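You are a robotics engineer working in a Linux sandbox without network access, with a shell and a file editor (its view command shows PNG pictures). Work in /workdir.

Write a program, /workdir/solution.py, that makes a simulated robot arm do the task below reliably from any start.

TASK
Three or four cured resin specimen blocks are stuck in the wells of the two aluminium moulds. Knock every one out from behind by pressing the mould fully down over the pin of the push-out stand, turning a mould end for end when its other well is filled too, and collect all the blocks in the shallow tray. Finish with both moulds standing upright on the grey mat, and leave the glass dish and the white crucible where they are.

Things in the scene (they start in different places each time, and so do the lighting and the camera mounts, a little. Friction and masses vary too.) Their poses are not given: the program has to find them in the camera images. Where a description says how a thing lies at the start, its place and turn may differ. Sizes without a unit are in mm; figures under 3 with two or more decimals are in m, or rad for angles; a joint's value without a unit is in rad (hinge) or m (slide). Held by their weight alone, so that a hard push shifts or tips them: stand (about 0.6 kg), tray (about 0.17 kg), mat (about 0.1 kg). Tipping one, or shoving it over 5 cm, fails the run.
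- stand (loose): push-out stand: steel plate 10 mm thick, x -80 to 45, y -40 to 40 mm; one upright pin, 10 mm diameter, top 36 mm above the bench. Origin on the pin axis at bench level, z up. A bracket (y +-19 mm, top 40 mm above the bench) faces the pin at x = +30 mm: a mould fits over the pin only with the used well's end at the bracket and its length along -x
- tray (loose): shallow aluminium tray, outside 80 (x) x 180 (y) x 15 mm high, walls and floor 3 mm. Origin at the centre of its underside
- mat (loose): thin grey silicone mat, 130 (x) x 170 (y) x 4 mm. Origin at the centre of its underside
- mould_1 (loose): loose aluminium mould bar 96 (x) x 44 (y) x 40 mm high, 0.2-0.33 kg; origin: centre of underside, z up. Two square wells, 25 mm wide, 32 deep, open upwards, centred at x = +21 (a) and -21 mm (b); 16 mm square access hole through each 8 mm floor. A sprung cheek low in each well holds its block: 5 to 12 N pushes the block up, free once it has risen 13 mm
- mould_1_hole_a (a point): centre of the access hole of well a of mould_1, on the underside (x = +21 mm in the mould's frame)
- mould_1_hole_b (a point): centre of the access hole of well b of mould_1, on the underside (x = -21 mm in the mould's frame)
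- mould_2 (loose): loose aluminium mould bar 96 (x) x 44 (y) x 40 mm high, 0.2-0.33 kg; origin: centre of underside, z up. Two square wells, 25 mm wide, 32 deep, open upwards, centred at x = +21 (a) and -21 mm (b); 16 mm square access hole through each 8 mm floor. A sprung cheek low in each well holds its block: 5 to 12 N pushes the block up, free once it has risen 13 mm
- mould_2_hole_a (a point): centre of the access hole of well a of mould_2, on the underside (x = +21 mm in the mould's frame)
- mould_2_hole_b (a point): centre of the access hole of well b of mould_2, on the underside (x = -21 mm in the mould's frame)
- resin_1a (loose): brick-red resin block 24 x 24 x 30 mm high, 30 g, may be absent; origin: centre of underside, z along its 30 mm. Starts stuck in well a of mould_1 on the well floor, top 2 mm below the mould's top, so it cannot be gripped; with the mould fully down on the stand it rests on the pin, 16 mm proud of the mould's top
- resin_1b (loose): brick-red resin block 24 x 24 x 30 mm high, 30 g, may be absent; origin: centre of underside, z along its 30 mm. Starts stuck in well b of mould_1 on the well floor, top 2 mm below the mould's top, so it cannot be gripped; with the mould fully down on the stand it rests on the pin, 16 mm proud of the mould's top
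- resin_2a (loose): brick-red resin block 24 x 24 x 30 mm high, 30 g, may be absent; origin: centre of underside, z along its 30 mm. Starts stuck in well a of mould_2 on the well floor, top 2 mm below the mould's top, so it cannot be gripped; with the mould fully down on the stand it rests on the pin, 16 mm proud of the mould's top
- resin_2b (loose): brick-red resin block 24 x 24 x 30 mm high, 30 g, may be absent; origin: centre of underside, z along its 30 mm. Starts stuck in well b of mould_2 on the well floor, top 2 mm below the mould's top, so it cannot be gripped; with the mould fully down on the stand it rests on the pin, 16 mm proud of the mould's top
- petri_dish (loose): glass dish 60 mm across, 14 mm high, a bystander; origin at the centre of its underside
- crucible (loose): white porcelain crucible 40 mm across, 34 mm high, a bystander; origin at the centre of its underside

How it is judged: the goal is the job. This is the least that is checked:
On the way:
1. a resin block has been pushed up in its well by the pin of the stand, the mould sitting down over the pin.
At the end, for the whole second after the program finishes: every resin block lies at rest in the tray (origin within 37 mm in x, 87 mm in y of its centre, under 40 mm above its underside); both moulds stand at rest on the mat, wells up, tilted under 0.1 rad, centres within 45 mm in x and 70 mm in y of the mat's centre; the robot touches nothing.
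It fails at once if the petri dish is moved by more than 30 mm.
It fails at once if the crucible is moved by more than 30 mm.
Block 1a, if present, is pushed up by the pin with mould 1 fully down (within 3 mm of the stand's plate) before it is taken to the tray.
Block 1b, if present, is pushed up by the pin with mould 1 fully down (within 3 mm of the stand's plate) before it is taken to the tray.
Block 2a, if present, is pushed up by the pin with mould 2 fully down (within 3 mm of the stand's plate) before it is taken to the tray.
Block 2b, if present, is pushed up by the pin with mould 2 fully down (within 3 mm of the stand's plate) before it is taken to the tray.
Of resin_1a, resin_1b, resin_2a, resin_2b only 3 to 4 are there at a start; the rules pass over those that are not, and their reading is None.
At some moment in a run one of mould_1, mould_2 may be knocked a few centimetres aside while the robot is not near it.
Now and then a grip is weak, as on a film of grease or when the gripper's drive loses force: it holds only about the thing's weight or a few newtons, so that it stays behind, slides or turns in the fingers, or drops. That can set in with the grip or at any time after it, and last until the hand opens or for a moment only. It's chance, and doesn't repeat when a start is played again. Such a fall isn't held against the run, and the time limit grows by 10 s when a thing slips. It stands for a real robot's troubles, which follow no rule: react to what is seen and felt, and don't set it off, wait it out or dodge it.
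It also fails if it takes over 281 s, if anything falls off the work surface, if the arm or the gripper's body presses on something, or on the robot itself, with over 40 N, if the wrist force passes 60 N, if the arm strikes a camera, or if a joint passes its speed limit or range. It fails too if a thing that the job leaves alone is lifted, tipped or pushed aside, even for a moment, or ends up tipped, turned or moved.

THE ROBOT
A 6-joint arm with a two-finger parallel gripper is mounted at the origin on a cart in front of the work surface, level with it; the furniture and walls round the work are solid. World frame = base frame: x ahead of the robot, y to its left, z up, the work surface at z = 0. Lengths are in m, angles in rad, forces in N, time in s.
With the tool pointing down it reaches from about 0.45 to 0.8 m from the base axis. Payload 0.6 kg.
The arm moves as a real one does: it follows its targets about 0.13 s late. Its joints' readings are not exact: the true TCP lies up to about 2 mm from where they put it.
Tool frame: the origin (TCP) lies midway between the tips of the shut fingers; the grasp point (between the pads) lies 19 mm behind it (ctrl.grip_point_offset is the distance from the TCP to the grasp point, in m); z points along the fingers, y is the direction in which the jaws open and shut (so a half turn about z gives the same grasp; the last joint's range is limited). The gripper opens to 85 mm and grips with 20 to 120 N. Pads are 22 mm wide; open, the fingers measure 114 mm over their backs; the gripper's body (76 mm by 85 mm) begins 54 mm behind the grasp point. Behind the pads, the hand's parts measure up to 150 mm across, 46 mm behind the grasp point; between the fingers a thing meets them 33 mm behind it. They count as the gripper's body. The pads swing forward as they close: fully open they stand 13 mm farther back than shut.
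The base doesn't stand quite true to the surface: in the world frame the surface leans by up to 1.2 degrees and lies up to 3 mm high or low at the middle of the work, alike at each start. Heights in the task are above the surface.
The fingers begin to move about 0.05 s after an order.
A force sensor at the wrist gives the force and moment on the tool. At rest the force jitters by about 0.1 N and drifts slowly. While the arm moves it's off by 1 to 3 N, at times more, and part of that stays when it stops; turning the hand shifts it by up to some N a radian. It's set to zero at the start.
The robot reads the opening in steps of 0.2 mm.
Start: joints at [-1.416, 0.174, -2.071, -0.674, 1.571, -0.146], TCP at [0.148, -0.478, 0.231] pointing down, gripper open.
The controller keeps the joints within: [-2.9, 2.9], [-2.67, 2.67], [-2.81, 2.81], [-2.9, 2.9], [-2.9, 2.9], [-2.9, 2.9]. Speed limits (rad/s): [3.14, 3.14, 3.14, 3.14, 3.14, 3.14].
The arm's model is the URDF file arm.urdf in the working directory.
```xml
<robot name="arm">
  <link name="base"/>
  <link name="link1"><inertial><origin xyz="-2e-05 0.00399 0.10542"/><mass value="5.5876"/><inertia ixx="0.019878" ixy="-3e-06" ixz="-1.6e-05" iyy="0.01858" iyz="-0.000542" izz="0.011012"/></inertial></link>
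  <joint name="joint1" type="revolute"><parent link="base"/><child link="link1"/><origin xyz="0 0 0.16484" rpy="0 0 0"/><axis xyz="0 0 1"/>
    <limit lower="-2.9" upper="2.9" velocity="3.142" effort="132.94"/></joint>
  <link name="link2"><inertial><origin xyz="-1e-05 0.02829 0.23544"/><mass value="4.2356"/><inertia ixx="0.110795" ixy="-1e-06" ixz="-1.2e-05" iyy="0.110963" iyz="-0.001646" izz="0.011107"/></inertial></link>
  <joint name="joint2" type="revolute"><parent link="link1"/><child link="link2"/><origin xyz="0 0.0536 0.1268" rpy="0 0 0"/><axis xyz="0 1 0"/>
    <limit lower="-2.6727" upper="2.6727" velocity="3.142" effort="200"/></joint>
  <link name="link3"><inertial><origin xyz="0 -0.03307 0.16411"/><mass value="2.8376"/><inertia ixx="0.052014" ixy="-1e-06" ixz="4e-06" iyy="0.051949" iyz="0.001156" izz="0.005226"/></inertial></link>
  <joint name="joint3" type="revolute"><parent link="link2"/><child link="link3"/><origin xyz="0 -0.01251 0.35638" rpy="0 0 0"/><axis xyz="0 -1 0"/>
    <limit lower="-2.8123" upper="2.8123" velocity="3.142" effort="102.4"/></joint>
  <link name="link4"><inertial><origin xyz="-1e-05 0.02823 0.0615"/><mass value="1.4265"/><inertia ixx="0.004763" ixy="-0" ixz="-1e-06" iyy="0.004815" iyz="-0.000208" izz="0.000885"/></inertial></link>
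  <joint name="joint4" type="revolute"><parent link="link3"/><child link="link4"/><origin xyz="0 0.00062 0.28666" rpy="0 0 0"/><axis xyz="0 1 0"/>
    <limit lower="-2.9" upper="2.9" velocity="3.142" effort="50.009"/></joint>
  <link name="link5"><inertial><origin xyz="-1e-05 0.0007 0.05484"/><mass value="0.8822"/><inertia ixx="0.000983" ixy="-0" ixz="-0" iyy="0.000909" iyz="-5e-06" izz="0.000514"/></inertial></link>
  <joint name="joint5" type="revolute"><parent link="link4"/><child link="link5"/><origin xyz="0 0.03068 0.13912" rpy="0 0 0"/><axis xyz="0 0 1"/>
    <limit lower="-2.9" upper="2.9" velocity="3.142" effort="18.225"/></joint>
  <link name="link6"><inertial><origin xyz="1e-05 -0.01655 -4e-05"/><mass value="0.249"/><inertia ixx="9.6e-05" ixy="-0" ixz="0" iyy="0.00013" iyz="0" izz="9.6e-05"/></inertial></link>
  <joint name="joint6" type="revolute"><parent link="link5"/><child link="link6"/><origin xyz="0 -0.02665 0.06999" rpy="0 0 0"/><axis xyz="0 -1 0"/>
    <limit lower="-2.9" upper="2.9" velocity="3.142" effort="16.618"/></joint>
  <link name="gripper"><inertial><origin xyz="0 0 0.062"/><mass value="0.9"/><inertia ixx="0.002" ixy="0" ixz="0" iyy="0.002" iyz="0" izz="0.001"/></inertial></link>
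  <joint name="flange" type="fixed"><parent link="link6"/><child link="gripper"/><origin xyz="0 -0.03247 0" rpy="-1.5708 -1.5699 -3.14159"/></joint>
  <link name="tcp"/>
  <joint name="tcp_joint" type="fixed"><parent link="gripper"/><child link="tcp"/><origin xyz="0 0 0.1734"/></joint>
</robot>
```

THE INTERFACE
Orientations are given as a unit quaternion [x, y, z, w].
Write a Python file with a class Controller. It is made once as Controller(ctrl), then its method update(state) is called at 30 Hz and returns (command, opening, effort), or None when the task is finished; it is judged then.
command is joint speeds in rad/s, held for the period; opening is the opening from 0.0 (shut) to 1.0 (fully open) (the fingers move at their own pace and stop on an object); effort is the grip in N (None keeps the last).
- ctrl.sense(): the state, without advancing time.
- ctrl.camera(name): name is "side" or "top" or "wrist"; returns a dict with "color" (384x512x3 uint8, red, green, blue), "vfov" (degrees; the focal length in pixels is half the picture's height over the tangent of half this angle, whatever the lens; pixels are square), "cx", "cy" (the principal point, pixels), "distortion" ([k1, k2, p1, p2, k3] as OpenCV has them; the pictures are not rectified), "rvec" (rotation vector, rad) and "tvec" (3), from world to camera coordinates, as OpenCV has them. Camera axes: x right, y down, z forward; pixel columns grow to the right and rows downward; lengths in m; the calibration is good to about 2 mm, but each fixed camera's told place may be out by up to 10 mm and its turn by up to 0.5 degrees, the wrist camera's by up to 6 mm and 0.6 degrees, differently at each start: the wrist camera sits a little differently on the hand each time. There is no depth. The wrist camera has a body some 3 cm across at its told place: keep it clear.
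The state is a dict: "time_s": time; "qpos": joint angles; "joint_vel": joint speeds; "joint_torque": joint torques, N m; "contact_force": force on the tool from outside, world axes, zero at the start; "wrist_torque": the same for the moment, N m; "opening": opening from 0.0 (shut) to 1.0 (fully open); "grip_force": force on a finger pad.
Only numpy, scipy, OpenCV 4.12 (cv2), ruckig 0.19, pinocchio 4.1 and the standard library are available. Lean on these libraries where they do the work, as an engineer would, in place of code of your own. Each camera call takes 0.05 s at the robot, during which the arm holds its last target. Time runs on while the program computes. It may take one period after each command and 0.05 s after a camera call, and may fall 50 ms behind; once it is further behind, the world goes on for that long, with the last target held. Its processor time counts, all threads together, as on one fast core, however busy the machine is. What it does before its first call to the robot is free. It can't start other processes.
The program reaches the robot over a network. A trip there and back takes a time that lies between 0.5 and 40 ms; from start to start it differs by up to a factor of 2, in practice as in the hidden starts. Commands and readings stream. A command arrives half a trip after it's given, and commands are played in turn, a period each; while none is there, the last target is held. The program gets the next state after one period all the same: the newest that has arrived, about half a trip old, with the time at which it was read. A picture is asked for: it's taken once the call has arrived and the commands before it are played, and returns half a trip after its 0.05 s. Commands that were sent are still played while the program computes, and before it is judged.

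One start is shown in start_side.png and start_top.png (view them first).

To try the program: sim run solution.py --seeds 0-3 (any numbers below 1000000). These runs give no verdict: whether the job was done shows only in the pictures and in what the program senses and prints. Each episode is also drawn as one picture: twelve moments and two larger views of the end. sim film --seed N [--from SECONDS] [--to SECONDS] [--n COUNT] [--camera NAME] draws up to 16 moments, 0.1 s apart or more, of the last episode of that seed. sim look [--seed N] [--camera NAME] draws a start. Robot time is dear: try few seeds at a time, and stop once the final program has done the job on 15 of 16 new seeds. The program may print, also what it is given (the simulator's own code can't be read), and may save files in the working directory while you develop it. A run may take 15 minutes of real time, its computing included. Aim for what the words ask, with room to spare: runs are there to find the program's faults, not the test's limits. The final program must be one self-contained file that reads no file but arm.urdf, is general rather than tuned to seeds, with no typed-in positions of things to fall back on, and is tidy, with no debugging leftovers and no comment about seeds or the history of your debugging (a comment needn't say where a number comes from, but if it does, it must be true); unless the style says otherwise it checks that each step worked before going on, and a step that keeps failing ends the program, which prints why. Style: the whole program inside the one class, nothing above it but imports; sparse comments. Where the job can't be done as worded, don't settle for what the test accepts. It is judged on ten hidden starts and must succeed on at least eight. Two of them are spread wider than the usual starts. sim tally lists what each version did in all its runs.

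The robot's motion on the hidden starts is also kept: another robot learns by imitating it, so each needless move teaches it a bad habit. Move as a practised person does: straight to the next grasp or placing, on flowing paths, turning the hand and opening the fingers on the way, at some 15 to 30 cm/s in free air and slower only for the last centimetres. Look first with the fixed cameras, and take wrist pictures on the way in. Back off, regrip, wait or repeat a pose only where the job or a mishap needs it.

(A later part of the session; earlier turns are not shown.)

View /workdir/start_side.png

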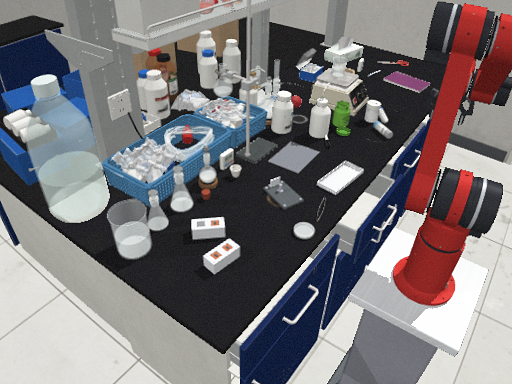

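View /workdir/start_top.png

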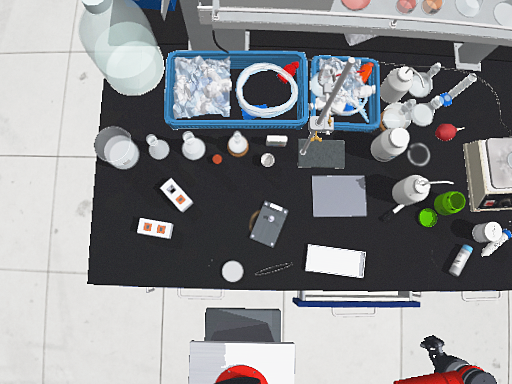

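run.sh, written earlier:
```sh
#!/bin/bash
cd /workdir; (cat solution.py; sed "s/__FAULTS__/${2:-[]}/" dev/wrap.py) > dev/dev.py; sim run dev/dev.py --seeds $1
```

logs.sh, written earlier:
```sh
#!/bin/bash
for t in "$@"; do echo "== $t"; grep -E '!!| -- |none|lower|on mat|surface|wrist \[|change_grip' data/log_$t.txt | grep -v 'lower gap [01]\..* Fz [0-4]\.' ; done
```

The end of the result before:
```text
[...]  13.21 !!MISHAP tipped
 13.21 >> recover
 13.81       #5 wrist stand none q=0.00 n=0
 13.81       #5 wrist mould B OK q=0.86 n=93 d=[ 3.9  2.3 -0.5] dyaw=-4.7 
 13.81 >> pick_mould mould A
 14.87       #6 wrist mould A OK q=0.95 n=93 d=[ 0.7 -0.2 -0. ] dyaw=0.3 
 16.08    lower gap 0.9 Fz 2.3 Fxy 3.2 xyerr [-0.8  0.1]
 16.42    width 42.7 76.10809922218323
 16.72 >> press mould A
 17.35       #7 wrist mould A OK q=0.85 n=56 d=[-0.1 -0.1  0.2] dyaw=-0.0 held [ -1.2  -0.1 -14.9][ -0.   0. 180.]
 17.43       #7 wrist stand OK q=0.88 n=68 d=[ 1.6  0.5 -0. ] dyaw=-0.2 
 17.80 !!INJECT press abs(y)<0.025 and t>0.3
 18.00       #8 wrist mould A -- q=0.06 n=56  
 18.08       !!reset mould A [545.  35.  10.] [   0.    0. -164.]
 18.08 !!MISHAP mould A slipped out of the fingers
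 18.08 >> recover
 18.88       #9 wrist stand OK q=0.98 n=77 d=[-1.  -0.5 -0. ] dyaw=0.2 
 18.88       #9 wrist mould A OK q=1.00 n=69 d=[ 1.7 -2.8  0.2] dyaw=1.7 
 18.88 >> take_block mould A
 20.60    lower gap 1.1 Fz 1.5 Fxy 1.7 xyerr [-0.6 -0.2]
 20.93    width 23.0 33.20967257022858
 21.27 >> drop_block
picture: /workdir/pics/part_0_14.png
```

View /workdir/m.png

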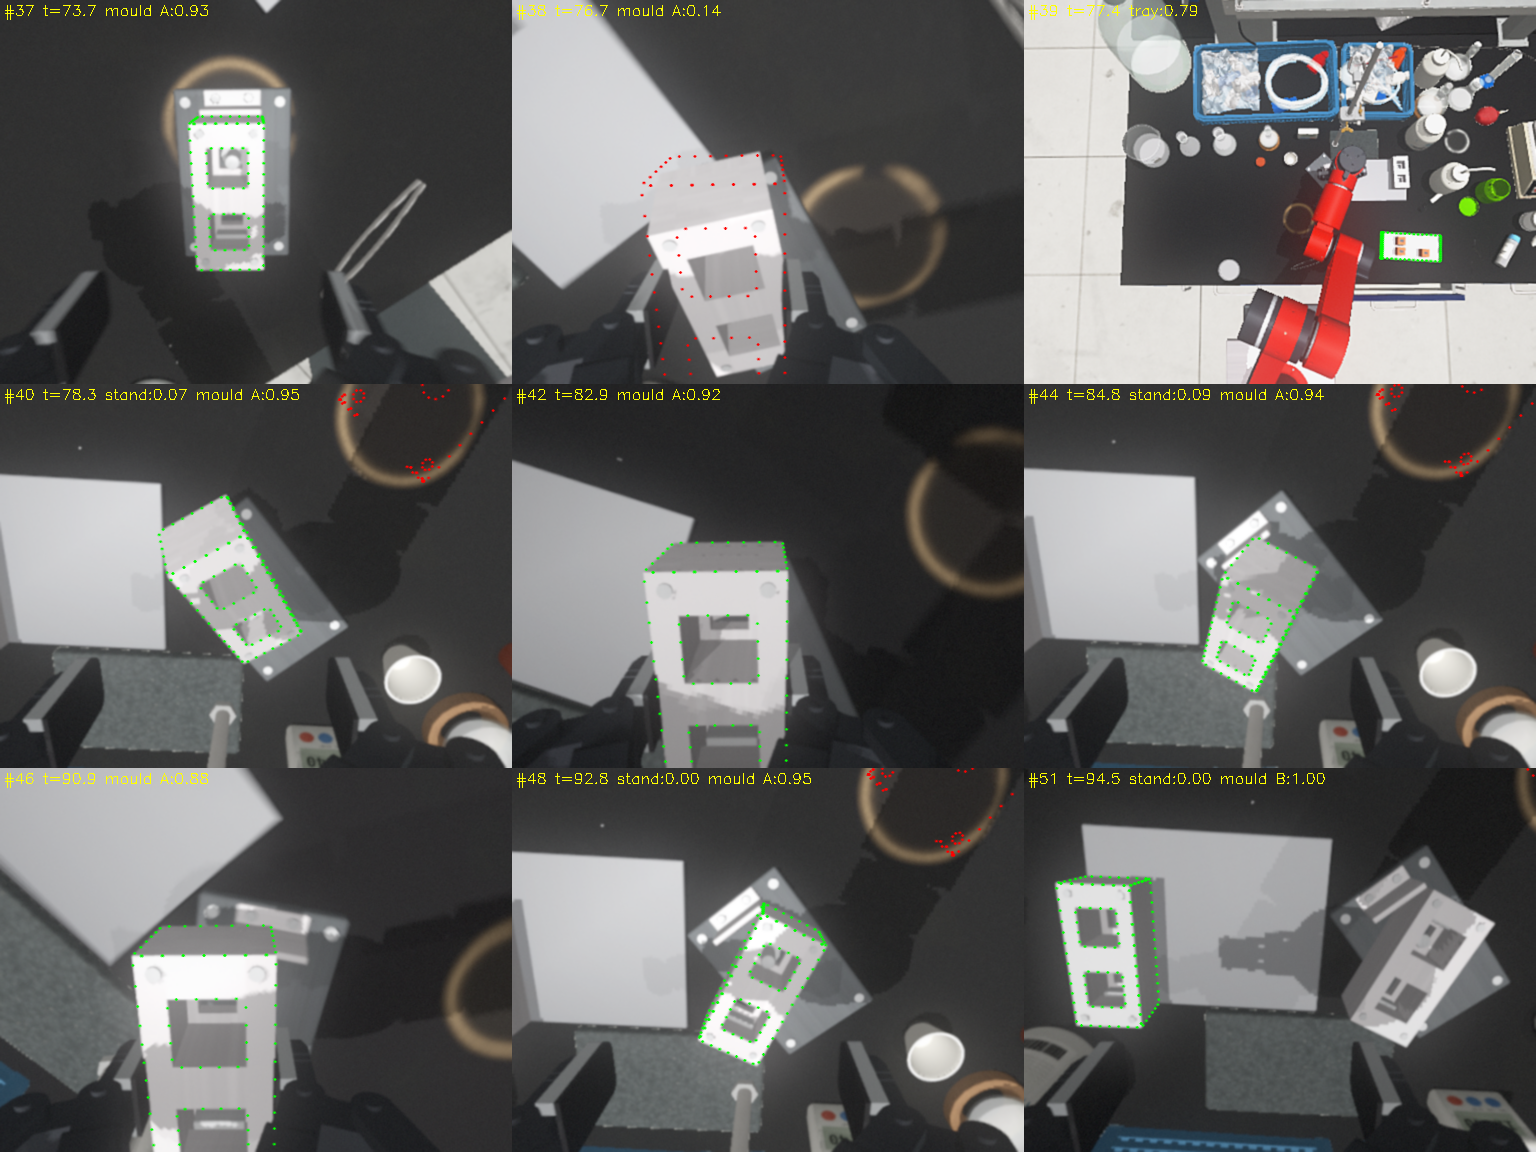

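```bash
cd /workdir && wc -l solution.py && sed -n 1,420p solution.py
```

```bash
cd /workdir && sed -n 420,800p solution.py
```

```bash
cd /workdir && sed -n 800,1200p solution.py; cat dev/wrap.py dev/run.sh dev/logs.sh dev/ed.py
```

```text
1282 solution.py
import itertools
from types import SimpleNamespace

import cv2
import numpy as np
import pinocchio as pin
import ruckig
from scipy.spatial.transform import Rotation


class Controller:
    """Presses the resin blocks out of both moulds, collects them and parks the moulds.

    One Kalman filter holds the poses of the things, the bench surface and the camera mounts; it is
    fed by fitting edge models to pictures. The job is a generator that yields once per period.
    The "hand" frame sits at the TCP with z up the fingers and x towards the wrist camera.
    """

    class Mishap(Exception):
        """A step did not work."""

    DT = 1 / 30
    START = (-1.416, 0.174, -2.071, -0.674, 1.571, -0.146)
    MOULDS = ("mould A", "mould B")
    BODIES = ("top", "side", "wrist", "surface", "stand", "tray", "mat", "block", "fingers") + MOULDS
    MOULD = np.array([0.096, 0.044, 0.040])
    WELL = 0.021
    PLATE, PIN, BRACKET, MAT, TRAY_FLOOR = 0.010, 0.036, 0.040, 0.004, 0.003
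    BLOCK = 0.024
    STROKE = 0.085
    MOULD_GRIP, BLOCK_GRIP = 0.014, 0.020  # TCP above the underside of the gripped thing
    CARRY = 0.062  # underside of a carried thing above the bench
    GRID_CORNER, GRID_CELLS, GRID_CELL = (0.3, -0.62), (140, 310), 0.004
    EXPOSURE = 0.012
    WRIST_RANGE = 2.85
    MAX_TRIES = 8

    # Standard deviations of a pose (x, y, z, roll, pitch, yaw) before it is seen again.
    RESTING = (0.015, 0.015, 0.0004, 0.003, 0.003, 0.15)
    PLACED = (0.003, 0.003, 0.0004, 0.003, 0.003, 0.04)
    NUDGED = (0.001, 0.001, 0, 0, 0, 0.01)
    TUMBLED = (0.008, 0.008, 0.01, 0.2, 0.2, 0.1)
    GRIPPED = (0.003, 0.0005, 0.003, 0.005, 0.04, 0.005)
    SLIPPED = (0.005, 0.0005, 0.01, 0.005, 0.25, 0.005)

    def __init__(self, ctrl):
        cv2.setNumThreads(1)
        self.ctrl = ctrl
        self.arm = pin.buildModelFromUrdf("arm.urdf")
        self.arm_data = self.arm.createData()
        self.tcp = self.arm.getFrameId("tcp")
        self.flip = self.pose(roll=np.pi)
        self.build_models()
        self.lenses = {}
        self.random = np.random.default_rng(0)
        self.body = {name: self.pose() for name in self.BODIES}
        self.cov = np.zeros((6 * len(self.BODIES),) * 2)
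        for name in ("top", "side"):
            self.reset(name, self.pose(), [0.006] * 3 + [0.006] * 3)
        self.reset("wrist", self.pose(), [0.004] * 3 + [0.007] * 3)
        self.reset("surface", self.pose(), (0, 0, 0.008, 0.012, 0.012, 0))
        self.filled = {}
        self.stored = []
        self.forces = []
        self.held = self.lost = None
        self.stand_seen = self.unseen = False
        self.held_width = 0.0
        self.opening, self.effort = 1.0, 40.0
        self.target = None
        self.script = self.job()

    def update(self, state):
        self.state = state
        try:
            if self.held and self.width() < self.held_width - 0.004:
                self.lost = self.held
                self.let_go()
                self.script.throw(self.Mishap(f"{self.lost} slipped out of the fingers"))
            else:
                next(self.script)
        except StopIteration:
            return None
        return self.servo(), self.opening, self.effort

    # ---- geometry

    @staticmethod
    def pose(x=0.0, y=0.0, z=0.0, yaw=0.0, pitch=0.0, roll=0.0):
        return pin.SE3(pin.rpy.rpyToMatrix(roll, pitch, yaw), np.array([x, y, z], float))

    @staticmethod
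    def apply(pose, points):
        return np.asarray(points) @ pose.rotation.T + pose.translation

    @staticmethod
    def yaw(pose):
        return np.arctan2(pose.rotation[1, 0], pose.rotation[0, 0])

    @staticmethod
    def wrap(angle):
        return (angle + np.pi) % (2 * np.pi) - np.pi

    @staticmethod
    def tilt(pose):
        return np.arccos(min(1.0, pose.rotation[2, 2]))

    def forward(self, q):
        pin.framesForwardKinematics(self.arm, self.arm_data, q)
        return self.arm_data.oMf[self.tcp].copy()

    def hand(self):
        return self.forward(self.state["qpos"]) * self.flip

    def width(self):
        return self.state["opening"] * self.STROKE

    def world(self, name, hand=None):
        if name == self.held:
            return (self.hand() if hand is None else hand) * self.body[name]
        return self.body["surface"] * self.body[name]

    # ---- edge models: rows of point, face normal, direction to the darker side, outline-only flag

    @staticmethod
    def face_edges(centre, half, axis, sign, outline_only, inward=False):
        unit, rows = np.eye(3), []
        for across, side in itertools.product({0, 1, 2} - {axis}, (-1, 1)):
            along = 3 - axis - across
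            middle = centre + sign * half[axis] * unit[axis] + side * half[across] * unit[across]
            reach = half[along] - 0.003
            for t in np.linspace(-reach, reach, int(np.clip(2 * reach / 0.005, 4 if inward else 6, 14))):
                darker = (-side if inward else side) * unit[across]
                rows.append([*(middle + t * unit[along]), *(sign * unit[axis]), *darker, outline_only])
        return rows

    def box_edges(self, size, x=0.0, z=0.0, sides=True, outline_only=False):
        half = np.array(size) / 2
        centre = np.array([x, 0, z + half[2]])
        rows = self.face_edges(centre, half, 2, 1, outline_only)
        for axis, sign in itertools.product((0, 1), (-1, 1)) if sides else ():
            rows += self.face_edges(centre, half, axis, sign, True)
        return rows

    @staticmethod
    def disc_edges(x, y, z, radius, count):
        turns = (np.arange(count) + 0.5) * 2 * np.pi / count
        return [[x + radius * c, y + radius * s, z, 0, 0, 1, c, s, 0, 0]
                for c, s in zip(np.cos(turns), np.sin(turns))]

    def build_models(self):
        def model(rows, height, details=(), channel="blue", cell=0.003, faint_walls=False):
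            coarse = np.array(rows)
            outline = coarse[coarse[:, 5] == 1][::2]
            return SimpleNamespace(coarse=coarse, fine=np.array([*rows, *details]), outline=outline,
                                   height=height, channel=channel, cell=cell, faint_walls=faint_walls)

        def mould(size, opening):
            top = self.box_edges(size, sides=False)
            walls = self.box_edges(size)[len(top):]
            for x in (-self.WELL, self.WELL) if opening else ():
                top += self.face_edges(np.array([x, 0, size[2]]), (opening / 2, opening / 2, 0), 2, 1, False, inward=True)
            return model(top, size[2], walls, faint_walls=True)

        marks = self.disc_edges(0, 0, self.PLATE, 0.0088, 12)
        for x, y in itertools.product((0.0363, -0.0713), (-0.0321, 0.0321)):
            marks += self.disc_edges(x, y, self.PLATE + 0.0003, 0.0035, 8)
        # The plate's edges are rounded, so it looks a little smaller than it is; the bracket's foot masks its front.
        plate = self.box_edges((0.1237, 0.0787, 0.0068), x=-0.0175, z=0.0027, outline_only=True)
        plate = [row for row in plate if row[0] < 0.044 or abs(row[1]) > 0.021]
        pads = []
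        for side in (-1, 1):
            pads += [[0.011, side * 0.0449, z, 1, 0, 0, 0, -side, 0, 0] for z in np.linspace(0.016, 0.044, 9)]
            pads += [[0.011, side * 0.05, z, 1, 0, 0, 0, side, 0, 0] for z in np.linspace(0.032, 0.044, 4)]
        pads += [[0.011, -y, 0.013, 1, 0, 0, 0, 0, 1, 0] for y in np.linspace(0.0432, 0.0485, 8)]
        self.models = {name: mould(self.MOULD, 0.025) for name in self.MOULDS}
        self.on_side, self.upside_down = mould(self.MOULD[[0, 2, 1]], 0), mould(self.MOULD, 0.016)
        self.models["fingers"] = model(pads, 0.03)
        self.models["stand"] = model(plate, self.PLATE, marks)
        self.models["tray"] = model(self.box_edges((0.08, 0.18, 0.015), outline_only=True), 0.015)
        self.models["mat"] = model(self.box_edges((0.13, 0.17, self.MAT), sides=False), self.MAT)
        self.block_shapes = [model(self.box_edges(size, outline_only=True), size[2], channel="warmth", cell=0.002)
                             for size in ((0.024, 0.024, 0.03), (0.03, 0.024, 0.024))]

    # ---- pictures

    def snap(self, camera):
        raw = self.ctrl.camera(camera)
        told = pin.SE3(cv2.Rodrigues(np.asarray(raw["rvec"], float))[0], np.asarray(raw["tvec"], float)).inverse()
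        if camera not in self.lenses:
            rows, columns = raw["color"].shape[:2]
            focal = rows / 2 / np.tan(np.radians(raw["vfov"]) / 2)
            matrix = np.array([[focal, 0, raw["cx"]], [0, focal, raw["cy"]], [0, 0, 1]])
            maps = cv2.initUndistortRectifyMap(matrix, np.asarray(raw["distortion"], float), None, matrix,
                                               (columns, rows), cv2.CV_32FC1)
            self.lenses[camera] = SimpleNamespace(matrix=matrix, maps=maps, to_hand=told.inverse() * self.hand())
        lens = self.lenses[camera]
        colour = cv2.remap(raw["color"], *lens.maps, cv2.INTER_CUBIC).astype(np.float32)
        red, green, blue = cv2.split(cv2.GaussianBlur(colour, (3, 3), 0.6))
        hand = told * lens.to_hand if camera == "wrist" else self.hand()
        speed = pin.computeFrameJacobian(self.arm, self.arm_data, self.state["qpos"], self.tcp) @ self.state["joint_vel"]
        smear = (lens.to_hand * self.flip).action @ speed * self.EXPOSURE * (camera == "wrist")
        return SimpleNamespace(camera=camera, told=told, matrix=lens.matrix, hand=hand, smear=smear,
                               width=self.width(), red=red, green=green, blue=blue,
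                               warmth=np.clip(1200 * (red - blue) / (red + blue + 40), 0, 240))

    def eye(self, picture):
        return picture.told * self.body[picture.camera]

    @staticmethod
    def pixels(picture, points):
        image = points @ picture.matrix.T
        return image[:, :2] / np.maximum(image[:, 2:], 1e-3)

    def project(self, picture, points):
        return self.pixels(picture, self.apply(self.eye(picture).inverse(), points))

    @staticmethod
    def sample(image, where, outside=0):
        where = np.asarray(where, np.float32)
        values = cv2.remap(image.astype(np.float32, copy=False), where.reshape(len(where), -1, 2), None,
                           cv2.INTER_LINEAR, borderValue=outside)
        return values.reshape(where.shape[:-1])

    def hidden(self, picture, name, points):
        """Which world points lie behind the hand or behind a mould other than `name`."""
        gap = picture.width / 2
        boxes = [(picture.hand, (-0.038, -0.045, 0.073), (0.038, 0.045, 0.4))]
        for side in (-1, 1):
            for near, far in (((-0.014, gap + 0.001, -0.001), (0.014, gap + 0.018, 0.05)),
                              ((-0.019, gap + 0.002, 0.04), (0.019, 0.075, 0.08))):
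                boxes.append((picture.hand, np.multiply(near, (1, side, 1)), np.multiply(far, (1, side, 1))))
        boxes += [(self.world(mould, picture.hand), (-0.051, -0.025, -0.002), (0.051, 0.025, 0.043))
                  for mould in self.filled if mould != name]
        if name != "stand":
            boxes.append((self.world("stand"), (0.03, -0.02, 0.012), (0.036, 0.02, 0.041)))
        if name in self.filled and self.filled[name].get(self.pinned(name)):
            boxes.append((self.world("stand"), (-0.015, -0.015, 0.04), (0.015, 0.015, 0.067)))
        eye, covered = self.eye(picture).translation, np.zeros(len(points), bool)
        for frame, near, far in boxes:
            start = self.apply(frame.inverse(), eye)
            ray = self.apply(frame.inverse(), points) - start + 1e-9
            a, b = (near - start) / ray, (far - start) / ray
            enter, leave = np.minimum(a, b).max(1), np.maximum(a, b).min(1)
            covered |= (enter < leave) & (enter < 1) & (leave > 0)
        return covered

    def plan_view(self, picture, image, corner, cells, cell, height):
        """An image resampled onto a level grid of the surface frame; columns run along x."""
        plane = self.eye(picture).inverse() * self.body["surface"] * self.pose(*corner, height)
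        homography = picture.matrix @ np.c_[plane.rotation[:, :2] * cell / 2, plane.translation]
        return cv2.pyrDown(cv2.warpPerspective(image, homography, tuple(2 * int(n) for n in cells),
                                               flags=cv2.INTER_LINEAR | cv2.WARP_INVERSE_MAP))

    @staticmethod
    def downhill(image, blur, floor):
        """The direction in which an image darkens; short where the slope is below `floor`."""
        image = cv2.GaussianBlur(image, (0, 0), blur)
        dx, dy = (cv2.Sobel(image, cv2.CV_32F, *order, scale=-1 / 8) for order in ((1, 0), (0, 1)))
        strength = cv2.magnitude(dx, dy) + floor
        return dx / strength, dy / strength

    def search(self, picture, model, centre, reach, lift, turns, count):
        """The likeliest level poses of a model near `centre`, from the outline of its top."""
        cell, outline = model.cell, model.outline
        margin = int(np.linalg.norm(outline[:, :2], axis=1).max() / cell) + 2
        inner = 2 * (np.broadcast_to(reach, 2) / cell).astype(int) + 1
        corner = np.asarray(centre[:2]) - (inner // 2 + margin) * cell
        dx, dy = self.downhill(self.plan_view(picture, getattr(picture, model.channel), corner, inner + 2 * margin,
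                                              cell, lift + model.height), 0.7, 8)
        best, best_turn = np.full(inner[::-1], -np.inf, np.float32), np.zeros(inner[::-1], np.float32)
        for turn in turns:
            c, s = float(np.cos(turn)), float(np.sin(turn))
            slopes = {(1, 0): c * dx + s * dy, (0, 1): c * dy - s * dx}
            slopes.update({(-a, -b): -slope for (a, b), slope in slopes.items()})
            offsets = np.rint(outline[:, :2] @ [[c, s], [-s, c]] / cell).astype(int) + margin
            score = np.zeros_like(best)
            for (i, j), darker in zip(offsets, outline[:, 6:8]):
                score += slopes[tuple(darker)][j:j + inner[1], i:i + inner[0]]
            best_turn[score > best] = turn
            np.maximum(best, score, out=best)
        found = []
        for _ in range(count):
            i, j = cv2.minMaxLoc(best)[3]
            found.append(self.pose(*(corner + (np.array([i, j]) + margin) * cell), lift, float(best_turn[j, i])))
            cv2.circle(best, (i, j), 5, -1e9, -1)
        return found

    def anneal(self, picture, model, start, sigmas):
        """Random search round a pose (in camera coordinates) for one whose edges lie on the picture's."""
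        rows, pivot = model.fine[::2], np.array([0, 0, 0.75 * model.height])
        ends = np.r_[rows[:, :3], rows[:, :3] + 1e-3 * np.cross(rows[:, 3:6], rows[:, 6:9])] - pivot
        origin, moves = self.apply(start, pivot), np.zeros((1, 6))
        for scale, blur in ((1, 4), (0.4, 3), (0.2, 2), (0.1, 1.5)):
            dx, dy = self.downhill(getattr(picture, model.channel), blur, 6 / blur)
            moves = np.r_[moves, np.repeat(moves, 600 // len(moves), 0) + self.random.normal(size=(600, 6)) * sigmas * scale]
            turned = start.rotation @ Rotation.from_rotvec(moves[:, 3:]).as_matrix()
            centres = origin + moves[:, :3] @ start.rotation.T
            points = ends @ turned.transpose(0, 2, 1) + centres[:, None]
            where, along = np.split(self.pixels(picture, points.reshape(-1, 3)).reshape(len(moves), -1, 2), 2, axis=1)
            normal = (along - where) @ [[0, 1], [-1, 0]]
            view = -(centres[:, None] @ turned) - ends[:len(rows)]
            shown = ((view * rows[:, 3:6]).sum(2) > 0) & ((rows[:, 9] == 0) | ((view * rows[:, 6:9]).sum(2) < 0))
            slope = self.sample(dx, where) * normal[..., 0] + self.sample(dy, where) * normal[..., 1]
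            score = (shown * slope / (np.linalg.norm(normal, axis=2) + 1e-9)).sum(1) / (shown.sum(1) + 10)
            best = np.argsort(-score)[:20]
            moves = moves[best]
        return pin.SE3(turned[best[0]], centres[best[0]] - turned[best[0]] @ pivot)

    def find_edges(self, image, where, normal, window, blur):
        """Offsets (px) along the normals to the nearest strong fall in brightness, and its steepness."""
        steps = np.arange(-window - 0.5, window + 0.6, 0.5)
        profile = self.sample(image, where[:, None] + steps[:, None] * normal[:, None])
        fall, steps = profile[:, :-2] - profile[:, 2:], steps[1:-1]
        peak = np.argmax(fall * np.exp(-0.5 * (steps / window) ** 2), axis=1)
        # Blur mixes light, not grey levels, so the edge's middle is found in linear light.
        around = steps[peak, None] + np.linspace(-1, 1, 13) * (2.5 + blur[:, None] / 2) - 0.5
        light = np.maximum(self.sample(image, where[:, None] + around[..., None] * normal[:, None]) / 255, 0) ** 2.2
        weight = np.maximum(light[:, :-1] - light[:, 1:], 0) ** 2 + 1e-12
        middle = (weight * (around[:, :-1] + around[:, 1:]) / 2).sum(1) / weight.sum(1)
        return middle - 0.3 * (light[:, 0] > 0.93), fall[np.arange(len(fall)), peak]

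    def fit(self, picture, name, model, guess, spread, anchor=None):
        """Pulls a pose (in camera coordinates) onto the picture's edges, under a prior about `anchor`."""
        anchor = guess if anchor is None else anchor
        close = picture.camera == "wrist"
        rows = model.fine if close else model.coarse
        image, focal, prior = getattr(picture, model.channel), picture.matrix[0, 0], np.linalg.inv(spread)
        view = guess.inverse().translation - rows[:, :3]
        view /= np.linalg.norm(view, axis=1, keepdims=True)
        facing, beyond = (view * rows[:, 3:6]).sum(1), (view * rows[:, 6:9]).sum(1)
        rows = rows[(facing > 0.05) & ((rows[:, 9] == 0) | (beyond < 0.02))]
        points = self.apply(guess, rows[:, :3])
        shown = np.all(np.abs(self.pixels(picture, points) - picture.matrix[:2, 2]) < (244, 180), axis=1)
        if name != "fingers":
            shown &= ~self.hidden(picture, name, self.apply(self.eye(picture), points))
        rows = rows[shown]
        result = SimpleNamespace(pose=guess, quality=0.0, info=np.zeros((6, 6)), count=len(rows))
        if len(rows) < 20:
            return result
        pose = guess
        for window in (7, 5, 3, 3, 2) if close else (3, 2, 2):
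            points = self.apply(pose, rows[:, :3])
            where = self.pixels(picture, points)
            along = self.pixels(picture, self.apply(pose, rows[:, :3] + 1e-3 * np.cross(rows[:, 3:6], rows[:, 6:9])))
            normal = (along - where) @ [[0, 1], [-1, 0]]
            normal /= np.linalg.norm(normal, axis=1, keepdims=True) + 1e-9
            pull = np.c_[normal, -(normal * points[:, :2]).sum(1) / points[:, 2]] * focal / points[:, 2:]
            jacobian = np.c_[pull, np.cross(points, pull)]
            blur = np.abs(jacobian @ picture.smear) * (name != self.held)
            error, contrast = self.find_edges(image, where, normal, window, blur)
            trust = np.clip((contrast - 2) / 8, 0, 1) * min(1, 25 / len(rows)) / (0.5 ** 2 + (blur / 4) ** 2)
            offset, step = pin.log6(pose * anchor.inverse()).vector, np.zeros(6)
            for scale in (window, window / 2, window / 4):
                weight = trust / (1 + ((error - jacobian @ step) / (scale + blur / 4)) ** 2) ** 2
                result.info = jacobian.T * weight @ jacobian
                step = np.linalg.solve(result.info + prior, jacobian.T * weight @ error - prior @ offset)
            pose = pin.exp6(step) * pose
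        agrees = (contrast > 3) & (np.abs(error - jacobian @ step) < 1.2 + blur / 4)
        counted = agrees | (rows[:, 5] == 1) | (not model.faint_walls)
        lengthwise = np.abs(rows[:, 7]) > 0.7
        result.pose = pose
        result.quality = min(agrees[part].sum() / max(counted[part].sum(), 8) for part in (lengthwise, ~lengthwise))
        return result

    # ---- the filter

    def span(self, name):
        start = 6 * self.BODIES.index(name)
        return slice(start, start + 6)

    def reset(self, name, pose, sigmas):
        span = self.span(name)
        self.body[name] = pose
        self.cov[span, :] = self.cov[:, span] = 0
        self.loosen(name, sigmas)

    def loosen(self, name, sigmas):
        self.cov[self.span(name), self.span(name)] += np.diag(np.square(sigmas))

    def parent(self, picture, name):
        """The frame that a thing's pose is kept in, in camera coordinates."""
        return self.eye(picture).inverse() * (picture.hand if name == self.held else self.body["surface"])

    def expect(self, picture, name):
        """A thing's pose in the camera, its Jacobian on the filter's state, and its covariance."""
        parent = self.parent(picture, name)
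        seen = parent * self.body[name]
        jacobian = np.zeros((6, len(self.cov)))
        jacobian[:, self.span(picture.camera)] = -np.eye(6)
        jacobian[:, self.span(name)] = seen.action
        doubts = [*(seen.action * ([0.0003] * 3 + [0.008, 0.008, 0.003])).T,
                  np.r_[seen.translation * (0.005 if picture.camera == "wrist" else 0.025), 0, 0, 0]]
        if picture.camera != "wrist":
            doubts += list(0.0015 * np.eye(6)[:2])
        if name != self.held:
            jacobian[:, self.span("surface")] = parent.action
            doubts.append(picture.smear / 2)
        return seen, jacobian, jacobian @ self.cov @ jacobian.T + np.transpose(doubts) @ np.array(doubts)

    def fit_expected(self, picture, name, guess=None):
        seen, _, spread = self.expect(picture, name)
        return self.fit(picture, name, self.models[name], seen if guess is None else guess, spread, seen)

    def fit_freely(self, picture, name, guess, sigmas, model=None):
        variances = np.hypot(sigmas, (0, 0, 0.002, 0.01, 0.01, 0)) ** 2
        fit = self.fit(picture, name, model or self.models[name], guess, guess.action * variances @ guess.action.T)
        fit.sigmas = sigmas
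        return fit

    def absorb(self, picture, name, fit):
        """Learns from a fit, if it is good and plausible."""
        seen, jacobian, spread = self.expect(picture, name)
        offset, prior = pin.log6(fit.pose * seen.inverse()).vector, np.linalg.inv(spread)
        if fit.quality < 0.6 or offset @ prior @ offset > 25:
            return False
        gain = self.cov @ jacobian.T @ prior
        self.cov -= gain @ (spread - np.linalg.inv(fit.info + prior)) @ gain.T
        self.cov = (self.cov + self.cov.T) / 2
        for body, change in zip(self.BODIES, (gain @ offset).reshape(-1, 6)):
            self.body[body] = self.body[body] * pin.exp6(change)
```

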